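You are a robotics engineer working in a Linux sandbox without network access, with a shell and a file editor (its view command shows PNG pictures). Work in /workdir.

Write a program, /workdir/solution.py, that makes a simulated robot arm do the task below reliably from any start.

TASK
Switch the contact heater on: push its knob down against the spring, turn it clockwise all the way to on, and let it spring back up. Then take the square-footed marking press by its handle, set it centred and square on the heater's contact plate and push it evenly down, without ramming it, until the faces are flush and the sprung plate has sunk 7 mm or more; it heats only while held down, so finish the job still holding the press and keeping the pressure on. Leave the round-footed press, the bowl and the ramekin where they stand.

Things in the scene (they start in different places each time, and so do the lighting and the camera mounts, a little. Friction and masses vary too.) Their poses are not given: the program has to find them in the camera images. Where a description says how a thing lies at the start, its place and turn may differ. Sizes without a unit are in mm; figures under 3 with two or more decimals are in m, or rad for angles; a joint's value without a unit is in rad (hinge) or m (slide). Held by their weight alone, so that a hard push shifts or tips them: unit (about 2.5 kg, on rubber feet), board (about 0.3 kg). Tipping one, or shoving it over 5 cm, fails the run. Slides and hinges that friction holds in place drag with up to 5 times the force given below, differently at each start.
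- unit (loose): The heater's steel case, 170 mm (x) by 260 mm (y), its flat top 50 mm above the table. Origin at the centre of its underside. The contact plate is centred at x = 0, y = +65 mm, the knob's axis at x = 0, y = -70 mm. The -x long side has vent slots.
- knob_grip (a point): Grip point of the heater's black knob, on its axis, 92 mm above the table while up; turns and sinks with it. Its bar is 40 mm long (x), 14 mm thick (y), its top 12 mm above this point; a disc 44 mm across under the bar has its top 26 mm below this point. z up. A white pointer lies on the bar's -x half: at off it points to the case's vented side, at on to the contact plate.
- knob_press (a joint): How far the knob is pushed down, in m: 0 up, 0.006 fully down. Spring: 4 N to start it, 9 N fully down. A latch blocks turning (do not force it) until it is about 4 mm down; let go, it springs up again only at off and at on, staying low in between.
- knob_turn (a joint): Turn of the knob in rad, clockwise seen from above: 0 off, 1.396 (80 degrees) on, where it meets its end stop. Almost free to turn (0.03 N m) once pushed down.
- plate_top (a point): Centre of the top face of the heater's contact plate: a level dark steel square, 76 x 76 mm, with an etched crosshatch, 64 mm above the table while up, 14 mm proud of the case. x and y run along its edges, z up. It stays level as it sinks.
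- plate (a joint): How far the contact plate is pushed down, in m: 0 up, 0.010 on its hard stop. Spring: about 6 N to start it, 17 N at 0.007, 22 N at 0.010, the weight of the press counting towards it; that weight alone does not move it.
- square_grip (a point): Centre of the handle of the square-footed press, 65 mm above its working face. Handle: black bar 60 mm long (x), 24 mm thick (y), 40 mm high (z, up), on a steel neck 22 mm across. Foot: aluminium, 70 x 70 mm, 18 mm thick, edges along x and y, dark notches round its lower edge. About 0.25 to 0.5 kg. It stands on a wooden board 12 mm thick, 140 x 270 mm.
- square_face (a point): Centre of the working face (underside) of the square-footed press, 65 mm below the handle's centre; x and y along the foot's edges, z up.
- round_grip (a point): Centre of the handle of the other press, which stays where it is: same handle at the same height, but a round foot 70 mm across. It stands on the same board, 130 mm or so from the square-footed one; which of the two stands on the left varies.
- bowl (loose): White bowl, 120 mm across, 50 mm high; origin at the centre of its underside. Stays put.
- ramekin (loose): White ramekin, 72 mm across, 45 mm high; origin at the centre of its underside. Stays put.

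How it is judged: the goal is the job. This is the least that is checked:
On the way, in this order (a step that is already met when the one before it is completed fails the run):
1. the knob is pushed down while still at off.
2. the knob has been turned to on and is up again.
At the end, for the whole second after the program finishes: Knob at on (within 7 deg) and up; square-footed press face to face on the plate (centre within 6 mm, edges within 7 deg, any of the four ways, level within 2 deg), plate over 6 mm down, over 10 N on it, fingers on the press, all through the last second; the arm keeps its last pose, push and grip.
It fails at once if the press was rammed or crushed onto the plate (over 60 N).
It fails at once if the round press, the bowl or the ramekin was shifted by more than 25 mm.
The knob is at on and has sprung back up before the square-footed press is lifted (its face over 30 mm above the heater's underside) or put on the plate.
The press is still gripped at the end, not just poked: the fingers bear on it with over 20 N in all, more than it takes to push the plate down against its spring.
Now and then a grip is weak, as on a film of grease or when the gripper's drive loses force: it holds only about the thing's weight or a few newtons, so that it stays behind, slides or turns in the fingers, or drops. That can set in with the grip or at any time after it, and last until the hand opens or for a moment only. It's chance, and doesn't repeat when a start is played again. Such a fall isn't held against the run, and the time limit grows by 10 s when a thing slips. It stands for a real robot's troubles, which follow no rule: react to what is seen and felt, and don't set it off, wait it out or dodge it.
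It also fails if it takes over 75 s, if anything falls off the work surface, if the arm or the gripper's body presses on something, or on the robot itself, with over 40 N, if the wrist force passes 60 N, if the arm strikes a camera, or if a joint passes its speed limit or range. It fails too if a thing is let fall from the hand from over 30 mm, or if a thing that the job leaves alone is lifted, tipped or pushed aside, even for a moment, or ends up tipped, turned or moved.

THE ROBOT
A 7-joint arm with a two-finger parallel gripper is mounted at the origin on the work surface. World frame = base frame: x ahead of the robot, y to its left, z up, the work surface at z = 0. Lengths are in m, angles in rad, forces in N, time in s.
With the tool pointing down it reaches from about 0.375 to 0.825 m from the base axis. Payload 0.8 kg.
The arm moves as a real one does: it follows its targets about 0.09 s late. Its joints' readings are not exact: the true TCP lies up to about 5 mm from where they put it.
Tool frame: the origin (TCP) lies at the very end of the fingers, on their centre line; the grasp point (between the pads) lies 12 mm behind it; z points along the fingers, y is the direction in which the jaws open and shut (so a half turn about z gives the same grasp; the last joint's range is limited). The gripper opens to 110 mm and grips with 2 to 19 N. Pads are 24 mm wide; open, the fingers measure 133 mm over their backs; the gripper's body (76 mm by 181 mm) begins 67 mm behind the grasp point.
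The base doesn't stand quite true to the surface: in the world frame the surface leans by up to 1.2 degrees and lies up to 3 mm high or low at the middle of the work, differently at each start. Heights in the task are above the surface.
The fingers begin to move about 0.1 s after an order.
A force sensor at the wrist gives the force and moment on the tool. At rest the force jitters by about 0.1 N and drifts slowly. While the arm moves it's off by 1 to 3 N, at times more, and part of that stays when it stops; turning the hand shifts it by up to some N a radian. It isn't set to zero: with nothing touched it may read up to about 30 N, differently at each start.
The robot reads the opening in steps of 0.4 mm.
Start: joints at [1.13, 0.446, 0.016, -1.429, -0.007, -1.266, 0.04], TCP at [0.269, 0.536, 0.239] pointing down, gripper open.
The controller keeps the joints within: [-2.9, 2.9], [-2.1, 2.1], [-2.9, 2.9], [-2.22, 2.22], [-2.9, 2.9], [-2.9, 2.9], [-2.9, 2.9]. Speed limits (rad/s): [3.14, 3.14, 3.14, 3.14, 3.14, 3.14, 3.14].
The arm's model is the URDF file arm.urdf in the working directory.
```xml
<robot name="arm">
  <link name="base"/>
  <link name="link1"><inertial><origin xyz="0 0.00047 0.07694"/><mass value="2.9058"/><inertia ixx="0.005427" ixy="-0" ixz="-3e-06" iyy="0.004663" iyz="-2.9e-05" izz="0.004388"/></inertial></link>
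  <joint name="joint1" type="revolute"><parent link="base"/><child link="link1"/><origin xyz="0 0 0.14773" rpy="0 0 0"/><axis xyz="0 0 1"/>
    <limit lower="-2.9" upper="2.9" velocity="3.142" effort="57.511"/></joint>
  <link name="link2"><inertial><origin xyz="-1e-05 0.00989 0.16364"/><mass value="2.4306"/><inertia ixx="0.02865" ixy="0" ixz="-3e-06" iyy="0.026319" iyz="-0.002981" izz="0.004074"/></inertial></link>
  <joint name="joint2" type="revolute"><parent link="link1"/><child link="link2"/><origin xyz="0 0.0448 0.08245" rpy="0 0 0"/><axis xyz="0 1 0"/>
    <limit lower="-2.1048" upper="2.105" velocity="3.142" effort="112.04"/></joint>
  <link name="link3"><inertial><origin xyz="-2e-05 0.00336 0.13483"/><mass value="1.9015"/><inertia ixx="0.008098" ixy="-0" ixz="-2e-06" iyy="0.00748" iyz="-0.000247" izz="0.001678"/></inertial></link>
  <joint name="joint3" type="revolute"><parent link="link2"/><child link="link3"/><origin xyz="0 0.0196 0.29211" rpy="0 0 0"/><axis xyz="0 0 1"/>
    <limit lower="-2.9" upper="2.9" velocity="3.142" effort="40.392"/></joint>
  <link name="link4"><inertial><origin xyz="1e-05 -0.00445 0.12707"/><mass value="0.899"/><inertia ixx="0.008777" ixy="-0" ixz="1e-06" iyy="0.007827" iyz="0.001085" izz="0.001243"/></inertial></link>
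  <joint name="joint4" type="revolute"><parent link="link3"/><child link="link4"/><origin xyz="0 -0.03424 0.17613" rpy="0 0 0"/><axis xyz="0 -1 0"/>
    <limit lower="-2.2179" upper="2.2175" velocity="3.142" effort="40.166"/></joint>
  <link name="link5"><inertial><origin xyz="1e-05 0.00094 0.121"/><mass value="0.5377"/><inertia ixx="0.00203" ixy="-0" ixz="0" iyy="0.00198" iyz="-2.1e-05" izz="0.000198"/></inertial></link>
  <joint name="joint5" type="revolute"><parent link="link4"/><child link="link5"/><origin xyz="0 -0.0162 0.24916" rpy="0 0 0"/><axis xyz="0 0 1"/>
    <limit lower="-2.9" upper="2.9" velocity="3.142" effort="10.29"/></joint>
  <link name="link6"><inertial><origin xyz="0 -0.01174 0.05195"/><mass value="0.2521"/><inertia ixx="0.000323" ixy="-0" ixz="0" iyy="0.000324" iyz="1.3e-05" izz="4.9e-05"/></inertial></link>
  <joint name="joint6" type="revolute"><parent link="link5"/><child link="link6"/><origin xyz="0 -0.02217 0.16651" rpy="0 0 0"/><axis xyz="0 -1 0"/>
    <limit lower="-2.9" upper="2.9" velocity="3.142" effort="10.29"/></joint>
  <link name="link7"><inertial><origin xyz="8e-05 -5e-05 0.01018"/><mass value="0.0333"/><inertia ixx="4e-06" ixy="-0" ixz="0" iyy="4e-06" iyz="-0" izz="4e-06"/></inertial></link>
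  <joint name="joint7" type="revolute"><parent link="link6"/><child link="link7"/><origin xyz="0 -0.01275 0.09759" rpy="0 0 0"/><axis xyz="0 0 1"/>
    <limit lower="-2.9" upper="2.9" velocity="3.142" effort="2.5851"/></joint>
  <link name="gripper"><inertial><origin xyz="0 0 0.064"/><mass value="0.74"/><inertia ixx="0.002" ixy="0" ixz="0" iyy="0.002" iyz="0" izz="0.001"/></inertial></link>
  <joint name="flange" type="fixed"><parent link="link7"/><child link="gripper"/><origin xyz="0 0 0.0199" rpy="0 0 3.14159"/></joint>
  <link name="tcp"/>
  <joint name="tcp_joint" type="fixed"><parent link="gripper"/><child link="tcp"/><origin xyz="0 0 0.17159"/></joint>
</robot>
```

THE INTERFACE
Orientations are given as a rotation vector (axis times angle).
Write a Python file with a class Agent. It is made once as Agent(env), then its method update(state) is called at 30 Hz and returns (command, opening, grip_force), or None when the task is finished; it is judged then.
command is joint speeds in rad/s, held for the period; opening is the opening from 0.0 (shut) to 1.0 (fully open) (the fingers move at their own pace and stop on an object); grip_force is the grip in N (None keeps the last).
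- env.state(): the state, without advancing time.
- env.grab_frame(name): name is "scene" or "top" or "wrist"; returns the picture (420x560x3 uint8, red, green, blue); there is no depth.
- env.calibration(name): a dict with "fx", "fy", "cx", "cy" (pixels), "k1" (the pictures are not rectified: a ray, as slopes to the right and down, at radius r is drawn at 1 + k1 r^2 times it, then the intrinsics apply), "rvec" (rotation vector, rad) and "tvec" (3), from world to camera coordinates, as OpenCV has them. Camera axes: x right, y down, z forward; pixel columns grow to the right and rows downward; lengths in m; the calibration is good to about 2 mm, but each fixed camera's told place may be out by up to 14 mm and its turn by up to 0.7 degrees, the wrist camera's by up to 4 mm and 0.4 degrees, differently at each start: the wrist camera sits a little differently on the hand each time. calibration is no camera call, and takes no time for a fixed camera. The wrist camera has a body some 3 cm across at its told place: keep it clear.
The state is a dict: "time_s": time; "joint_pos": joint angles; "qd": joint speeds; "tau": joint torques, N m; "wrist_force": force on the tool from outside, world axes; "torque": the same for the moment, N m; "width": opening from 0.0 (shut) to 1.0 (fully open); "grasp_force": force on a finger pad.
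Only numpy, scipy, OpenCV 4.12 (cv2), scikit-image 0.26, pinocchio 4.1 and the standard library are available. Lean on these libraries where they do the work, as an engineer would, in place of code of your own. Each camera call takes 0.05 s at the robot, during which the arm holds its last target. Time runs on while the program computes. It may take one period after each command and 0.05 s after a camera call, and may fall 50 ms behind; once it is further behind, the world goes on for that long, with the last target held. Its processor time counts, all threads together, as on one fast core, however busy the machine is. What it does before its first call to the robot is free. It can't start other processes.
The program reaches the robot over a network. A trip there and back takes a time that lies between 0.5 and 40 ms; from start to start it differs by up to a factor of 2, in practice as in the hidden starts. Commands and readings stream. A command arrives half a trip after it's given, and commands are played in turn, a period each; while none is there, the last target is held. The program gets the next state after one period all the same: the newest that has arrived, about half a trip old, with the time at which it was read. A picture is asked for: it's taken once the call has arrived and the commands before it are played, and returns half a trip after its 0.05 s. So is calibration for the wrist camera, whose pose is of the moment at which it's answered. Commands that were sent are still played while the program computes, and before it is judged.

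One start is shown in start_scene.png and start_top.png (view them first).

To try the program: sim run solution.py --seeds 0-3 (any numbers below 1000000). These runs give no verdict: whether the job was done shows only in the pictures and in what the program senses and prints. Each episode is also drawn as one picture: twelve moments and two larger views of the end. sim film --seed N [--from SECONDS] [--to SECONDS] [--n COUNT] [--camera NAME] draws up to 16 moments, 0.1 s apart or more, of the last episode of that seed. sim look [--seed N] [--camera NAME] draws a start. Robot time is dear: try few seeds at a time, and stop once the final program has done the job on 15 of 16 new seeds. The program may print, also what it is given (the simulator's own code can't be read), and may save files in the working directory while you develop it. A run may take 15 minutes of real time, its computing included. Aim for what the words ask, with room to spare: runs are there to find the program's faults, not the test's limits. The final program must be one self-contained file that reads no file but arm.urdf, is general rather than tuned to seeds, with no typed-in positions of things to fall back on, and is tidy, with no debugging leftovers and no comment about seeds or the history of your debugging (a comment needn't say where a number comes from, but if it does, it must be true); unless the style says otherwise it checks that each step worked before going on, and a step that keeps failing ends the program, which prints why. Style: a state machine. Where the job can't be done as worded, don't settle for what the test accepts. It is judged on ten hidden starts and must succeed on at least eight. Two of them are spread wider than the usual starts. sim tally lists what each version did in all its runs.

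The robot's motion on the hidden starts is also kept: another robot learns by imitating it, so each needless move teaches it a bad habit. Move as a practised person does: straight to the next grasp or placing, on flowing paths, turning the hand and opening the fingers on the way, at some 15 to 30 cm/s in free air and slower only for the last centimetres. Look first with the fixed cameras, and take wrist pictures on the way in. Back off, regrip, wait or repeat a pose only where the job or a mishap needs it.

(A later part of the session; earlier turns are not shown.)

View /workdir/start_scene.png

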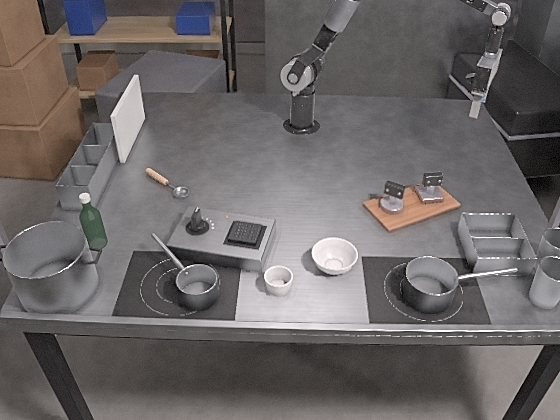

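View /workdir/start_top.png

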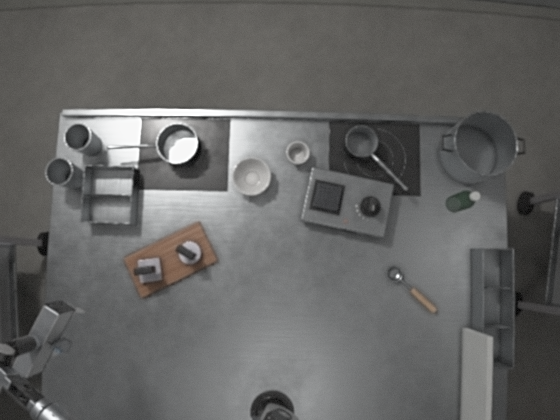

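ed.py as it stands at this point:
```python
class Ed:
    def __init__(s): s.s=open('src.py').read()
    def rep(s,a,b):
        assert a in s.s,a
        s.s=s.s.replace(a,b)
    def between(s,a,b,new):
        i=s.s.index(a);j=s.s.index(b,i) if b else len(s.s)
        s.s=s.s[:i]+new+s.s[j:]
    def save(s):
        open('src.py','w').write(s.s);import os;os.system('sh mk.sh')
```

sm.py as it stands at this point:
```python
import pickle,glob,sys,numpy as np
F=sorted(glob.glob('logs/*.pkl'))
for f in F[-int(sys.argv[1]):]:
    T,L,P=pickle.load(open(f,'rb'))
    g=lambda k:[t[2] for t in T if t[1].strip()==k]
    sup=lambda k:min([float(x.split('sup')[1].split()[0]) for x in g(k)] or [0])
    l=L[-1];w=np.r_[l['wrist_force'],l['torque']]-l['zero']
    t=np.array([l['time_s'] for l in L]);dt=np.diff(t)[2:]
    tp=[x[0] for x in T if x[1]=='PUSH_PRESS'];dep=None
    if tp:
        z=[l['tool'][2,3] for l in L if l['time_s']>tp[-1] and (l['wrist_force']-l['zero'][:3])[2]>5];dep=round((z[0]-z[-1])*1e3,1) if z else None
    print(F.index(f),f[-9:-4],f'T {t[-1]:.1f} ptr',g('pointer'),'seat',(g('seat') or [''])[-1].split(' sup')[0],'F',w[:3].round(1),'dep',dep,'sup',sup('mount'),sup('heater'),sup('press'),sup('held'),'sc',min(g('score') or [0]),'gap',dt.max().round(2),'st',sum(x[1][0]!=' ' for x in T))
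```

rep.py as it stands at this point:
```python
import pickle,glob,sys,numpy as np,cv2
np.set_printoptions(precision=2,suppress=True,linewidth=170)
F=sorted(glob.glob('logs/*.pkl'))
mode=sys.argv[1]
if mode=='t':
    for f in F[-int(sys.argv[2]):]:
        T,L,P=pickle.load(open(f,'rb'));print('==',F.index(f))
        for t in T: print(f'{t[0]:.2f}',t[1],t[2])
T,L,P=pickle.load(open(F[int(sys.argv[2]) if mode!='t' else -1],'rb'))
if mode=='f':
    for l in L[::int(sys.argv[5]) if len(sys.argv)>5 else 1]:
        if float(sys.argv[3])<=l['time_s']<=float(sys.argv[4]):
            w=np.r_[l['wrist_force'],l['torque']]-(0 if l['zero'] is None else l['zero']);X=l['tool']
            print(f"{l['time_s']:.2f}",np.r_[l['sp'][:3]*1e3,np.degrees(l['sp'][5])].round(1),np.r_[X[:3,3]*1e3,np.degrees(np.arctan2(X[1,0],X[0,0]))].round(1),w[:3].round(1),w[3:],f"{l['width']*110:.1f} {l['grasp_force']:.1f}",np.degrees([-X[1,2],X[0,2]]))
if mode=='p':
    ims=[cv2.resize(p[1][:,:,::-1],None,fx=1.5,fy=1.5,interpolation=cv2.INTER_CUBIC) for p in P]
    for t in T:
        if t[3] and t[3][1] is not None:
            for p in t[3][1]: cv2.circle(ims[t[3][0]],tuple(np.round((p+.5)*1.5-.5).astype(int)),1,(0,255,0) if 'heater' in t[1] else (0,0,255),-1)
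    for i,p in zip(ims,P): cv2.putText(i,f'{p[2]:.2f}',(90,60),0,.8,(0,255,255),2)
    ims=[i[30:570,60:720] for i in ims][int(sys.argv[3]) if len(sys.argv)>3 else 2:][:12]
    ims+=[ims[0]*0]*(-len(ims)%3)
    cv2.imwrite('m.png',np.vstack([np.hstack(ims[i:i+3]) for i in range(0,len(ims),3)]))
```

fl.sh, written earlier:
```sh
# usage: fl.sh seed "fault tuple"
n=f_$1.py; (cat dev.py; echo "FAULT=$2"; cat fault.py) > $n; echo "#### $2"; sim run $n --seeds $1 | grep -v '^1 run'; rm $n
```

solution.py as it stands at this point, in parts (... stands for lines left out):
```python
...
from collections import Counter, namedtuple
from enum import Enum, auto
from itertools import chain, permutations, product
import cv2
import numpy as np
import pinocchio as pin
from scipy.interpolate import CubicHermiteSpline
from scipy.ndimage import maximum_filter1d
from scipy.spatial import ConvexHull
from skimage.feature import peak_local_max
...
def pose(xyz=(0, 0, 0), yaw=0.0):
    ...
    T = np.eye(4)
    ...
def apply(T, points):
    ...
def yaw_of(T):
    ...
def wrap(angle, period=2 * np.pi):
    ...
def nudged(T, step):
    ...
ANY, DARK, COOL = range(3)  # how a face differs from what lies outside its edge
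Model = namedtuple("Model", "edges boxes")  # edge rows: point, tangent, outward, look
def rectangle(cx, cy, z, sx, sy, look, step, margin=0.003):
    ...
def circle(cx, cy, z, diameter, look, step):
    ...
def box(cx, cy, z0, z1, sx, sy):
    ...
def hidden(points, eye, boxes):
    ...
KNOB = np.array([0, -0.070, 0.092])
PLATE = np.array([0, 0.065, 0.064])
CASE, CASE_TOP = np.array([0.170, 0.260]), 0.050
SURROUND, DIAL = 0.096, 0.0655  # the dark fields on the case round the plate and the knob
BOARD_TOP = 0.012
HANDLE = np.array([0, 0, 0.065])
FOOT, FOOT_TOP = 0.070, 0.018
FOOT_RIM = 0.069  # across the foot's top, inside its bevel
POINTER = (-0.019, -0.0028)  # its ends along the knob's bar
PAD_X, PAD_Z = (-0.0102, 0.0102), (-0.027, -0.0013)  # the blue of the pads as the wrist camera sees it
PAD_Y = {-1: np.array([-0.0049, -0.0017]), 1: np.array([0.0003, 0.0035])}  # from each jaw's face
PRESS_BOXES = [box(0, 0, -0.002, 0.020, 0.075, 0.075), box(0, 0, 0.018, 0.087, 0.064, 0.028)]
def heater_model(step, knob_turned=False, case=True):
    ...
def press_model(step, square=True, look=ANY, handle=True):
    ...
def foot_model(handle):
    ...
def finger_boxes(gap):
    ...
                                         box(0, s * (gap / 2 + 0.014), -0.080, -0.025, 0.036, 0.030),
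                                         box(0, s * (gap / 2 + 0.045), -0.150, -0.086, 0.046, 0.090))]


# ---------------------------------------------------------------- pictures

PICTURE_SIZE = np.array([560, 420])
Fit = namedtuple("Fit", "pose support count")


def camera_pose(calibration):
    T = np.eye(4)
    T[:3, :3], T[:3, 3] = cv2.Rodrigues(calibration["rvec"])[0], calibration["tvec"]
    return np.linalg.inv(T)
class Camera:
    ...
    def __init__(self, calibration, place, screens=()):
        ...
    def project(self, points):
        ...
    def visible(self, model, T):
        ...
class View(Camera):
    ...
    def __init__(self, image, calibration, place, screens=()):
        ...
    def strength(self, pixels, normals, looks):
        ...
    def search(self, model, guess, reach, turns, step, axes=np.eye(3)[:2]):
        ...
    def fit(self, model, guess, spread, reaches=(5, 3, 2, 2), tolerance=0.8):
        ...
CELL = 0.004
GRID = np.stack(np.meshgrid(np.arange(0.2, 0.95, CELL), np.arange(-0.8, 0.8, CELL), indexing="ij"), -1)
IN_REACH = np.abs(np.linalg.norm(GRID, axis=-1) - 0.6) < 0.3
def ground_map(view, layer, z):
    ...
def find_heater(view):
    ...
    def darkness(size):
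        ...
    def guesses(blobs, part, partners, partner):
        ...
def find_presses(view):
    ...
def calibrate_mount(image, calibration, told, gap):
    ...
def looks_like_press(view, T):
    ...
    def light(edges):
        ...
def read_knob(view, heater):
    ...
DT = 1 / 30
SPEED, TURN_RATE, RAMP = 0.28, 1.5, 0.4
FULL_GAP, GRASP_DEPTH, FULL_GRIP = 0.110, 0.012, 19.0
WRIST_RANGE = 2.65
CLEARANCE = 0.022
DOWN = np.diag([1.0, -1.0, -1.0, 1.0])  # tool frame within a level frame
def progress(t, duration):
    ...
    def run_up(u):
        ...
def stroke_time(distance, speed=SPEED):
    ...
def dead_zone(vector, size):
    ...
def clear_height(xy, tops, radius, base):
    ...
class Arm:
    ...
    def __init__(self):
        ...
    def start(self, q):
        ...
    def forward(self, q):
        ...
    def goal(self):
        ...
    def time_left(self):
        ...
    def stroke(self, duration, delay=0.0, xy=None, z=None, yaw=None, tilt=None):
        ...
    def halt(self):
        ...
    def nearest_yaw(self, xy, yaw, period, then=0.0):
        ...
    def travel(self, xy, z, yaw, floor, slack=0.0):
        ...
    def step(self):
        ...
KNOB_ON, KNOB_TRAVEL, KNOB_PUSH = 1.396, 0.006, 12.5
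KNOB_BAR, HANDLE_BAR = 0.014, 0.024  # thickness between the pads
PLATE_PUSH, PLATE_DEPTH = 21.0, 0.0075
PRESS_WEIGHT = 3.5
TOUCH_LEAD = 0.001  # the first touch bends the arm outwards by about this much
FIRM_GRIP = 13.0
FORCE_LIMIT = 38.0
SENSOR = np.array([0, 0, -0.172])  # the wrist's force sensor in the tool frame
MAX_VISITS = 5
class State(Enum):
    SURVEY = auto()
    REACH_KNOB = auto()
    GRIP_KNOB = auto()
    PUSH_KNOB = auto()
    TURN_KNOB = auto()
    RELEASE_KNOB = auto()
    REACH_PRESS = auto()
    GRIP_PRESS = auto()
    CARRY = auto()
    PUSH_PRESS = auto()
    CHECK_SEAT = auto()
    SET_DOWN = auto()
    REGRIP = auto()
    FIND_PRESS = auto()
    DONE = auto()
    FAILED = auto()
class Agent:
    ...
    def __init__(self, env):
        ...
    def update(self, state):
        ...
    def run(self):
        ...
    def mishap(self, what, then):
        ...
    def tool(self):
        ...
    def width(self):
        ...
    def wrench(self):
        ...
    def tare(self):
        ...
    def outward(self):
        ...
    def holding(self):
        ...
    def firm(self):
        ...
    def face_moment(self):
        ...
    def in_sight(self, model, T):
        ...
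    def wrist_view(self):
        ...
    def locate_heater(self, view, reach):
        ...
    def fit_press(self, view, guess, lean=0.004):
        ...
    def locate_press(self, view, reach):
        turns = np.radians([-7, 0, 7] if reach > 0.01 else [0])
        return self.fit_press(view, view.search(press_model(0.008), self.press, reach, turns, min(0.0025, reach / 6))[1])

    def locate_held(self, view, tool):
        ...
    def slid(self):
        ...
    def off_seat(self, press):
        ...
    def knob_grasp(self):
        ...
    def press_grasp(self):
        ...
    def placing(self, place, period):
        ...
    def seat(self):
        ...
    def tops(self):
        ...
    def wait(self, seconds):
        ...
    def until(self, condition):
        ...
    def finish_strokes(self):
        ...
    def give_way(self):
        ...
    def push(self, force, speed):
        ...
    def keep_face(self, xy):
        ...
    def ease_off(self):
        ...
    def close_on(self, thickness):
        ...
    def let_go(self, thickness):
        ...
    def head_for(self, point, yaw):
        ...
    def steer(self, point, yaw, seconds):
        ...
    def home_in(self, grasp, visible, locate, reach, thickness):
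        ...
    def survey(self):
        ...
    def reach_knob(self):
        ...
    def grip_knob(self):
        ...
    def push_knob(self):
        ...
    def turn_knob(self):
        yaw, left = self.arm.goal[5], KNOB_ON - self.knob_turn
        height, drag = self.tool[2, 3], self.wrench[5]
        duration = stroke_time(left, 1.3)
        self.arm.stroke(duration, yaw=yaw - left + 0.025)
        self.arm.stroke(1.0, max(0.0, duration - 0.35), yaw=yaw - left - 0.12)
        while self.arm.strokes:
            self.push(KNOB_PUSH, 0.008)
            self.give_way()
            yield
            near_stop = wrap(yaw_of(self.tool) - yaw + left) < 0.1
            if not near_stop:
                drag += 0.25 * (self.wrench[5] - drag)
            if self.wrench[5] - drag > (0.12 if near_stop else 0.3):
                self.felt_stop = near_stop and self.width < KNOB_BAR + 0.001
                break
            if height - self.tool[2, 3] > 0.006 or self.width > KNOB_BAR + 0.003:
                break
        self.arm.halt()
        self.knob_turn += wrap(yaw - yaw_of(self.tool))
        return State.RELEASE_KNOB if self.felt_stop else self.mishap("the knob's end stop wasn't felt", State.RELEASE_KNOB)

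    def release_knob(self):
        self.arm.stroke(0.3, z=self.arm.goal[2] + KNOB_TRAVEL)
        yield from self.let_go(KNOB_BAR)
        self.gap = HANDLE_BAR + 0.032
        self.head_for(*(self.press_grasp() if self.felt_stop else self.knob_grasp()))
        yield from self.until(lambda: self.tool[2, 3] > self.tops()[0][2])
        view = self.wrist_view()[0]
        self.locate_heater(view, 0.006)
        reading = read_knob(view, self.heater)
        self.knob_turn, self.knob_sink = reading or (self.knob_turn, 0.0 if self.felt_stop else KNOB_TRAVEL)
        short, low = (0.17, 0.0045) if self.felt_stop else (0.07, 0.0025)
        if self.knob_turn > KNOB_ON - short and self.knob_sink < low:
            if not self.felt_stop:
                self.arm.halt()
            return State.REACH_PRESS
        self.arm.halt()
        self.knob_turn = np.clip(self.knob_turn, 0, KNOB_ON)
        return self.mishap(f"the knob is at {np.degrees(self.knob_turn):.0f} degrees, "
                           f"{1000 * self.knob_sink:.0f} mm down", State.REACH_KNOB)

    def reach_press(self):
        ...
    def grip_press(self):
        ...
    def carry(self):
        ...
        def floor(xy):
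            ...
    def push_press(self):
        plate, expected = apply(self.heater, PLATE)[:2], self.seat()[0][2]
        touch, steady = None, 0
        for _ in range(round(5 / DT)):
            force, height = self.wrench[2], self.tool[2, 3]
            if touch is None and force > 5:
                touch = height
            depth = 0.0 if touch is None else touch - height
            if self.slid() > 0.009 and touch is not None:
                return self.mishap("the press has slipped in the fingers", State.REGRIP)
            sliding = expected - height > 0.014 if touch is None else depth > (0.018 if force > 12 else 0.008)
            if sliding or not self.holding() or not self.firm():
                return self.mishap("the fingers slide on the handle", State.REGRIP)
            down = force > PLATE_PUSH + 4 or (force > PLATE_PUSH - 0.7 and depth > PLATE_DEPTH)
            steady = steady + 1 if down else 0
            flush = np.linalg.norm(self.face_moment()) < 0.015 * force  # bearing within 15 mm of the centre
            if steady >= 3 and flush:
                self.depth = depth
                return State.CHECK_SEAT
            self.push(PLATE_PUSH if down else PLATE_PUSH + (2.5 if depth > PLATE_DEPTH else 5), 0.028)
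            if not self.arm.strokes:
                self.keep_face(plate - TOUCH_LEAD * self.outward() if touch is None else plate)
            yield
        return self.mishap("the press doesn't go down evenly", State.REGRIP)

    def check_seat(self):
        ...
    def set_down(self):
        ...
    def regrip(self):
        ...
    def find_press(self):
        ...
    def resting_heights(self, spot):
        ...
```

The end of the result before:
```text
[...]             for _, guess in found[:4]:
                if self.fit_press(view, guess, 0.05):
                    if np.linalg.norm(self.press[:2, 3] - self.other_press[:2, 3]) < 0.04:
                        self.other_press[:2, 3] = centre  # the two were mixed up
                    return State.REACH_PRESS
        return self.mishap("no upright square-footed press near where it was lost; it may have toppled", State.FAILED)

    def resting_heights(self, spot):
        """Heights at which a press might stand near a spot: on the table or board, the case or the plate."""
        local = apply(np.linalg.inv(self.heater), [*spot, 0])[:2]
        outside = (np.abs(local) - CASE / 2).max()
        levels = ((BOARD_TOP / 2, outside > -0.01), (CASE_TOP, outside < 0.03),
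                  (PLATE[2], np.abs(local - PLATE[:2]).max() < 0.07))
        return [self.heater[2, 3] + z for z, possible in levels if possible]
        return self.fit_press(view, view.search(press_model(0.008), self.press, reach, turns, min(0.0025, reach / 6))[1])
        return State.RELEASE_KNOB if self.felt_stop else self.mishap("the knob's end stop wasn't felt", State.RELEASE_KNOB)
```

```bash
cd /workdir; python - <<'E'
from ed import Ed
e=Ed()
e.rep("""            if self.slid() > 0.009 and touch is not None:
                return self.mishap("the press has slipped in the fingers", State.REGRIP)
""","""            if touch is not None and (self.slid() > 0.009 or not self.firm()):
                return self.mishap("the grip on the handle has given way", State.REGRIP)
""")
e.rep("if sliding or not self.holding() or not self.firm():","if sliding or not self.holding():")
e.rep("        self.knob_turn = np.clip(self.knob_turn, 0, KNOB_ON)\n","""        latched = self.knob_turn < 0.12 and self.knob_sink < 0.004
        self.knob_turn = 0.0 if latched else np.clip(self.knob_turn, 0, KNOB_ON)
""")
e.rep("""        return State.RELEASE_KNOB if self.felt_stop else self.mishap("the knob's end stop wasn't felt", State.RELEASE_KNOB)
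""","""        if not self.felt_stop:
            return self.mishap("the knob's end stop wasn't felt", State.RELEASE_KNOB)
        return State.RELEASE_KNOB
""")
e.rep("""        return self.fit_press(view, view.search(press_model(0.008), self.press, reach, turns, min(0.0025, reach / 6))[1])
""","""        guess = view.search(press_model(0.008), self.press, reach, turns, min(0.0025, reach / 6))[1]
        return self.fit_press(view, guess)
""")
e.rep('''"pose support count")''','''"pose support count")  # support: share of the count of samples that lie on an edge''')
e.rep("        short, low = (0.17","        # The pointer is read to a few degrees only, so it gets more leeway once the stop has been felt.\n        short, low = (0.17")
e.save()
E
sh fl.sh 12 "('GRIP_PRESS',0,'grease',99)"; sh fl.sh 24 "('CARRY',0.8,'drop',0.12)"; sh fl.sh 25 "('PUSH_PRESS',0.4,'grease',99)"; python sm.py 3; sed -n 305,470p solution.py
```

```text
#### ('GRIP_PRESS',0,'grease',99)
seed 12: ran (19.95 s, 0.09 s of it while the program computed)
  peaks (forces smoothed over 0.04 s; joint_speed as a share of its limit): {'wrist_N': 20.57, 'joint_speed': 0.39}
  printed:
    11.7 s: the press slips in the fingers
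    done: press 1.6 mm and 0.1 degrees off (seen), pushed 9.4 mm down with 21.0 N
    logs/1799219882416868165.pkl
seed 12 drawn, picture: /workdir/pics/film_48_12.png
#### ('CARRY',0.8,'drop',0.12)
seed 24: ran (13.19 s, 0.08 s of it while the program computed)
  peaks (forces smoothed over 0.04 s; joint_speed as a share of its limit): {'wrist_N': 37.4, 'joint_speed': 0.39}
  printed:
    11.4 s: the press slips in the fingers
    gave up: the hand has run into something
    logs/1799219955691015066.pkl
seed 24 drawn, picture: /workdir/pics/film_49_24.png
#### ('PUSH_PRESS',0.4,'grease',99)
seed 25: ran (11.48 s, 0.11 s of it while the program computed)
  peaks (forces smoothed over 0.04 s; joint_speed as a share of its limit): {'wrist_N': 38.71, 'joint_speed': 0.49}
  printed:
    9.6 s: the press slips in the fingers
    gave up: the hand has run into something
    logs/1799220030846119159.pkl
seed 25 drawn, picture: /workdir/pics/film_50_25.png
29 68165 T 18.6 ptr ['77.0 0.0 0.9184'] seat [1.5, -0.3, -10.8, 89.9, -0.4, -0.5] F [ 3.9 -2.5 21. ] dep 9.4 sup 0.92 1.0 1.0 0.79 sc 0.5405 gap 0.09 st 15
30 15066 T 11.9 ptr ['77.0 0.001 0.5874'] seat [-67.0, 405.8, -47.5, 170.4, -0.0, 0.3] F [-8.  -1.9 41.4] dep None sup 0.91 0.93 1.0 0.95 sc 0.6455 gap 0.09 st 10
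31 19159 T 10.2 ptr ['83.0 0.0 0.8287'] seat [17.5, -610.4, -53.1, -1.7, -0.1, 0.3] F [-5.8  8.4 38.4] dep None sup 0.94 1.0 0.96 1.0 sc 0.6499 gap 0.09 st 10
                                    0.018, turns, 0.002) for cell in cells] for square in (True, False))
    pairs = [(squares[i][0] + rounds[j][0], squares[i][1], rounds[j][1]) for i, j in permutations(range(len(cells)), 2)]
    score, *presses = max(pairs, key=lambda pair: pair[0], default=(0,))
    return presses if score > 0.9 else None


def calibrate_mount(image, calibration, told, gap):
    """The wrist camera's pose in the tool frame, corrected by where it sees the blue pads."""
    view, rows = View(image, calibration, told), []
    for side in (-1, 1):
        corners = np.array(list(product(PAD_X, side * gap / 2 + PAD_Y[side], PAD_Z)))
        outline = corners[ConvexHull(view.project(corners)).vertices]
        for a, b in zip(outline, np.roll(outline, 1, 0)):
            length, outward = np.linalg.norm(b - a), (a + b) / 2 - corners.mean(0)
            if length > 0.01:
                rows += [[*(a + u * (b - a)), *(b - a) / length, *outward / np.linalg.norm(outward), COOL]
                         for u in np.linspace(0.15, 0.85, 8)]
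    pads = Model(np.array(rows), [])
    guess = view.search(pads, np.eye(4), 0.006, [0], 0.001)[1]
    fit = view.fit(pads, guess, [0.01, 0.01, 0.01, 1e-5, 1e-5, 0.004], (4, 3, 2))
    return np.linalg.inv(fit.pose) @ told if fit.support > 0.6 else told


def looks_like_press(view, T):
    """Whether a black handle stands over a bright foot there, which tells a press from the heater's plate."""
    def light(edges):
        pixels = view.visible(press_model(0.01)._replace(edges=edges), T)[1].round().astype(int)
        return view.light[pixels[:, 1], pixels[:, 0]]

    foot = light(rectangle(0, 0, FOOT_TOP, 0.060, 0.060, ANY, 0.004))
    handle = light(rectangle(0, 0, 0.085, 0.048, 0.012, ANY, 0.004))
    return min(len(foot), len(handle)) > 5 and np.median(foot) > 1.3 * np.percentile(handle, 25)


def read_knob(view, heater):
    """Turn and sink of the knob from its white pointer, or None if that isn't seen."""
    turns, sinks = np.radians(np.arange(-6, 92, 1.0)), np.arange(-0.002, 0.0085, 0.001)
    along = np.r_[np.linspace(POINTER[0] + 0.002, POINTER[1] - 0.0008, 10), POINTER[1] + 0.0008]
    marks = np.array([[(x, y) for x in along] for y in (0, -0.0025, 0.0025)])
    c, s = np.cos(turns)[:, None, None, None], np.sin(turns)[:, None, None, None]
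    x, y = marks[..., 0], marks[..., 1]
    points = np.stack(np.broadcast_arrays(c * x + s * y, c * y - s * x, 0.012 - sinks[:, None, None]), -1)
    pixels = view.project(apply(heater, points + KNOB))
    light = cv2.remap(np.log(view.light), pixels.reshape(-1, along.size, 2).astype(np.float32), None,
                      cv2.INTER_LINEAR, borderMode=cv2.BORDER_REPLICATE).reshape(pixels.shape[:-1])
    ridge = (light[:, :, 0, :-1] - light[:, :, 1:, :-1].max(2)).mean(-1)
    inner_end = light[:, :, 0, -2] - light[:, :, 0, -1]
    i, j = np.unravel_index((ridge + 0.5 * inner_end).argmax(), ridge.shape)
    return (turns[i], sinks[j]) if ridge[i, j] > 0.15 else None


# ---------------------------------------------------------------- motion

DT = 1 / 30
SPEED, TURN_RATE, RAMP = 0.28, 1.5, 0.4
FULL_GAP, GRASP_DEPTH, FULL_GRIP = 0.110, 0.012, 19.0
WRIST_RANGE = 2.65
CLEARANCE = 0.022
DOWN = np.diag([1.0, -1.0, -1.0, 1.0])  # tool frame within a level frame


def progress(t, duration):
    """Share of a stroke done at time t: it speeds up smoothly, cruises and slows down."""
    ramp = min(RAMP, duration / 2)

    def run_up(u):
        u = np.maximum(u, 0)
        return np.where(u < ramp, u / 2 - ramp / (2 * np.pi) * np.sin(np.pi * u / ramp), u - ramp / 2)

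    t = np.clip(t, 0, duration)
    return (run_up(t) - run_up(t - duration + ramp)) / (duration - ramp)


def stroke_time(distance, speed=SPEED):
    cruise = abs(distance) / speed
    return max(0.2, cruise + RAMP if cruise > RAMP else 2 * np.sqrt(cruise * RAMP))


def dead_zone(vector, size):
    length = np.linalg.norm(vector)
    return vector * max(length - size, 0) / max(length, 1e-9)


def clear_height(xy, tops, radius, base):
    """Height along a path at which something of that radius passes safely over the given tops."""
    z = np.full(len(xy), base)
    for top in tops:
        gap = np.linalg.norm(xy - top[:2], axis=1) - 0.038 - radius
        z = np.maximum(z, top[2] + CLEARANCE - 3 * np.maximum(gap, 0))
    return z


class Arm:
    """Moves the TCP's set point (x, y, z, two tilts, yaw) as a sum of overlapping smooth strokes."""

    def __init__(self):
        self.model = pin.buildModelFromUrdf("arm.urdf")
        self.data = self.model.createData()
        self.tcp = self.model.getFrameId("tcp")
        self.strokes, self.clock = [], 0.0
        self.q = self.set_point = None

    def start(self, q):
        self.q = np.array(q)
        T = self.forward(self.q)
        self.set_point = np.r_[T[:3, 3], 0, 0, yaw_of(T)]

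    def forward(self, q):
        pin.framesForwardKinematics(self.model, self.data, q)
        return self.data.oMf[self.tcp].homogeneous.copy()

    @property
    def goal(self):
        return self.set_point + sum(delta * (1 - progress(self.clock - t0, duration))
                                    for delta, t0, duration in self.strokes)

    def time_left(self):
        return max([t0 + duration - self.clock for _, t0, duration in self.strokes], default=0.0)

    def stroke(self, duration, delay=0.0, xy=None, z=None, yaw=None, tilt=None):
        """Add a stroke that takes the named parts of the goal to new values."""
        old = self.goal
        new = old.copy()
        for part, value in ((slice(0, 2), xy), (2, z), (slice(3, 5), tilt), (5, yaw)):
            if value is not None:
                new[part] = value
        self.strokes.append((new - old, self.clock + delay, duration))

    def halt(self):
        self.strokes = []

    def nearest_yaw(self, xy, yaw, period, then=0.0):
        """Of the equivalent yaws, the closest one that leaves the wrist room to turn on by then."""
        now, bearing = self.goal[5], np.arctan2(xy[1], xy[0])
        options = now + wrap(yaw - now, period) + period * np.arange(-2, 3)
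        return min(options, key=lambda y: (max(abs(bearing - y), abs(bearing - y - then)) > WRIST_RANGE, abs(y - now)))

    def travel(self, xy, z, yaw, floor, slack=0.0):
        """Rise, cross and sink in one flowing move; returns the time at which the crossing ends.

        Once it is further than slack from where it started, the TCP stays above floor(xy).
        """
        start = self.goal
        crossing = max(stroke_time(np.linalg.norm(xy - start[:2])), stroke_time(yaw - start[5], TURN_RATE))
        times = np.linspace(0, crossing, 60)
        way = progress(times, crossing)[:, None] * (xy - start[:2])
        needed = np.where(np.linalg.norm(way, axis=1) < slack, min(start[2], z), floor(start[:2] + way))
        top, delay = max(start[2], z, needed.max() + 0.008), 0.0
        if top > start[2] + 1e-4:
            rise = stroke_time(top - start[2], 0.18)
            t = np.linspace(0, rise, 40)
            delay = max(0.0, (np.interp(needed, start[2] + (top - start[2]) * progress(t, rise), t) - times).max())
            self.stroke(rise, z=top)
        self.stroke(crossing, delay, xy=xy, yaw=yaw, tilt=(0, 0))
        if top > z + 1e-4:
            sink = stroke_time(top - z, 0.12)
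            t = np.linspace(0, sink, 40)
            latest = (times - np.interp(-needed, (top - z) * progress(t, sink) - top, t))[needed > z]
            self.stroke(sink, delay + max([crossing + 0.15 - sink, 0.0, *latest]), z=z)
        return self.clock + delay + crossing

    def step(self):
        """Advance one period and return the joint speeds."""
        for delta, t0, duration in self.strokes:
            self.set_point += delta * (progress(self.clock + DT - t0, duration) - progress(self.clock - t0, duration))
        self.clock += DT
```

```bash
cd /workdir; python rep.py t 2 | awk '/^==/{p=0;print} /REACH_PRESS/{p=1} p'; python rep.py f 31 9.0 10.3 2; python rep.py f 30 10.8 12 2; python rep.py p 30 4; cp m.png m2.png; python rep.py p 31 4; python -c "
import cv2,numpy as np
cv2.imwrite('m.png',np.vstack([cv2.imread('m2.png'),cv2.imread('m.png')]))"
```

View /workdir/m.png

```text
== 30
7.72 REACH_PRESS 
9.61   press [392.1, 198.6, 13.3, 172.0, 0.0, -0.0] sup 1.00 n 46
9.61   score 0.6455
10.03   press [392.6, 199.1, 13.7, 171.3, 0.0, -0.0] sup 1.00 n 56
10.03   score 0.687
10.71 GRIP_PRESS 
11.04   seat [-67.0, 405.8, -47.5, 170.4, -0.0, 0.3] sup 0.00 n 0
11.04 CARRY 
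11.44   unslid 0.4138 0.0003
11.44   held [-0.2, 0.4, -73.1, -179.6, -0.0, -0.0] sup 0.95 n 63
11.44 SET_DOWN 
== 31
6.12 REACH_PRESS 
7.67   press [412.0, -357.9, 17.4, -5.0, 0.0, 0.0] sup 1.00 n 57
7.67   score 0.6499
8.18   press [410.9, -357.9, 15.4, -5.4, 0.1, 0.0] sup 0.96 n 56
8.18   score 0.6604
8.87 GRIP_PRESS 
9.20   seat [17.5, -610.4, -53.1, -1.7, -0.1, 0.3] sup 0.00 n 0
9.20 CARRY 
9.60   unslid 0.4167 0.0003
9.60   held [-0.1, 0.6, -71.2, 0.0, 0.1, 0.1] sup 1.00 n 64
9.60 SET_DOWN 
9.00 [ 411.  -357.9   68.4   -5.4] [ 411.4 -358.3   69.    -5.4] [-0.2  0.  -0. ] [ 0.01  0.01 -0.01] 36.5 0.0 [0.06 0.06]
9.07 [ 411.  -357.9   68.4   -5.4] [ 411.4 -358.3   69.    -5.4] [-0.2  0.1  0. ] [ 0.    0.   -0.01] 29.2 0.0 [0.06 0.06]
9.13 [ 411.  -357.9   68.4   -5.4] [ 411.5 -358.3   69.    -5.4] [-0.1  0.3  0.3] [-0.01  0.01 -0.  ] 23.8 19.0 [0.06 0.07]
9.20 [ 411.  -357.9   68.4   -5.4] [ 411.5 -358.3   69.    -5.4] [ 0.   0.1 -0.6] [-0.09 -0.01  0.01] 23.8 19.0 [0.07 0.07]
9.27 [ 411.  -357.9   69.3   -5.4] [ 411.4 -358.2   69.    -5.4] [ 0.1 -0.1 -1. ] [-0.12  0.01 -0.  ] 23.8 19.0 [0.07 0.06]
9.33 [ 411.  -357.9   72.3   -5.4] [ 411.4 -358.3   69.    -5.4] [ 0.2 -0.1 -1.3] [-0.12 -0.04  0.01] 23.8 19.0 [0.07 0.07]
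9.40 [ 411.  -357.9   78.3   -5.4] [ 410.9 -357.9   69.1   -5.4] [ 0.9 -1.3 -0.6] [-0.3  -0.17  0.02] 23.8 19.0 [-0.01 -0.04]
9.47 [ 411.  -357.9   87.3   -5.4] [ 408.7 -356.2   70.5   -5.4] [-0.2  0.2 -3.6] [-0.05 -0.02 -0.  ] 23.8 19.0 [-0.3  -0.38]
9.53 [ 411.  -357.9   98.4   -5.4] [ 406.9 -354.9   75.9   -5.4] [-0.9  0.6 -4.7] [-0.03  0.02 -0.  ] 23.8 19.0 [-0.48 -0.6 ]
9.60 [ 411.  -357.9  104.4   -5.4] [ 407.  -355.    85.8   -5.4] [-0.5  0.6 -4. ] [ 0.04  0.01 -0.01] 23.8 19.0 [-0.46 -0.56]
9.72 [ 411.  -358.   103.9   -5.4] [ 410.2 -357.4  102.7   -5.4] [-0.1  0.4  0.4] [ 0.04 -0.03 -0.  ] 12.7 0.0 [-0.03 -0.04]
9.78 [ 411.  -358.2  102.3   -5.4] [ 411.1 -358.3  104.9   -5.4] [-0.2 -0.1  0.2] [-0.01 -0.01 -0.  ] 3.1 0.0 [0.09 0.09]
9.85 [ 410.9 -358.4   99.5   -5.4] [ 411.1 -358.3  104.9   -5.4] [-0.4  0.1 -0.3] [0.01 0.   0.  ] 0.8 0.0 [0.09 0.09]
9.92 [ 410.9 -358.5   95.9   -5.4] [ 411.9 -358.9  104.5   -5.4] [-0.2  0.2  0.1] [ 0.01  0.   -0.  ] 0.4 0.0 [0.19 0.22]
9.98 [ 410.9 -358.5   92.3   -5.4] [ 413.  -359.8  102.4   -5.4] [-0.5  0.1  0.1] [ 0.01 -0.    0.  ] 0.4 0.0 [0.3  0.35]
10.05 [ 410.9 -358.5   89.6   -5.4] [ 413.7 -360.6  100.2   -5.4] [-3.6  6.1 30.2] [ 1.15  0.8  -0.03] 0.4 14.9 [0.32 0.37]
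10.12 [ 410.9 -358.5   88.1   -5.4] [ 414.2 -361.1  100.2   -5.4] [-5.4  7.7 31.9] [ 1.37  1.13 -0.02] 0.4 16.0 [0.42 0.45]
10.18 [ 410.9 -358.5   87.8   -5.4] [ 415.1 -362.2  100.2   -5.4] [-5.8  8.4 38.4] [ 1.59  1.23 -0.02] 0.4 19.3 [0.61 0.64]
10.84 [392.6 199.1  66.7  -8.7] [392.7 199.1  67.1  -8.7] [0.1 0.1 0.1] [ 0.01  0.01 -0.01] 36.5 0.0 [-0.02  0.06]
10.91 [392.6 199.1  66.7  -8.7] [392.4 198.9  67.   -8.7] [0.2 0.1 0.1] [ 0.   -0.   -0.02] 29.2 0.0 [-0.01  0.04]
10.97 [392.6 199.1  66.7  -8.7] [392.3 198.7  67.   -8.7] [0.6 0.3 1.6] [ 0.2  -0.1  -0.01] 24.2 18.9 [-0.01  0.04]
11.04 [392.6 199.1  66.7  -8.7] [392.2 198.6  66.9  -8.7] [1.1 0.5 3.1] [ 0.24 -0.21 -0.03] 24.2 18.9 [-0.01  0.05]
11.11 [392.6 199.1  67.6  -8.7] [392.2 198.7  67.   -8.7] [1.2 0.4 3. ] [ 0.23 -0.21 -0.04] 24.2 18.9 [-0.02  0.06]
11.18 [392.6 199.1  70.7  -8.7] [392.1 199.   67.   -8.7] [1.1 1.1 0.8] [ 0.37 -0.2  -0.03] 23.8 19.0 [-0.04  0.05]
11.24 [392.6 199.1  76.8  -8.7] [391.  198.5  67.3  -8.6] [ 0.3  0.6 -2. ] [ 0.17 -0.11 -0.02] 23.8 19.0 [ 0.08 -0.17]
11.31 [392.6 199.1  85.8  -8.7] [389.6 197.6  69.2  -8.6] [-0.3 -0.2 -3.3] [ 0.12 -0.03 -0.01] 23.8 19.0 [ 0.26 -0.49]
11.38 [392.6 198.8  96.8  -8.7] [389.5 197.4  75.7  -8.7] [-0.3  0.3 -3.4] [ 0.06 -0.02 -0.01] 23.8 19.0 [ 0.3  -0.55]
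11.44 [392.8 198.  102.6  -8.6] [390.1 197.4  85.7  -8.6] [-0.8  0.3 -3.3] [-0.02 -0.01 -0.  ] 23.8 19.0 [ 0.29 -0.48]
11.56 [392.7 198.2 102.1  -8.7] [393.  198.  101.1  -8.6] [ 0.1 -0.1  0.9] [ 0.01 -0.02 -0.01] 10.0 0.0 [0.02 0.02]
11.62 [392.7 198.4 100.5  -8.9] [393.4 198.3 102.6  -8.7] [-0.1  0.1  0.1] [ 0.01 -0.01 -0.01] 2.3 0.0 [-0.03  0.1 ]
11.69 [392.7 198.6  97.7  -9. ] [393.2 198.4 102.6  -8.7] [-0.5 -0.2  0. ] [-0.02  0.03  0.  ] 0.8 0.0 [-0.04  0.09]
11.76 [392.7 198.7  94.2  -9.1] [394.2 199.2 102.   -8.8] [-0.1 -0.2 -0. ] [ 0.    0.02 -0.02] 0.4 0.0 [-0.14  0.27]
11.82 [392.7 198.7  91.1  -9.1] [395.4 200.1  99.9  -8.9] [ 0.5 -0.5  0.1] [-0.   -0.   -0.01] 0.4 0.0 [-0.22  0.41]
11.89 [392.7 198.7  89.8  -9.1] [396.4 200.7  98.   -9. ] [-8.  -1.9 41.4] [-0.22  1.49  0.01] 0.4 20.6 [-0.22  0.44]
```

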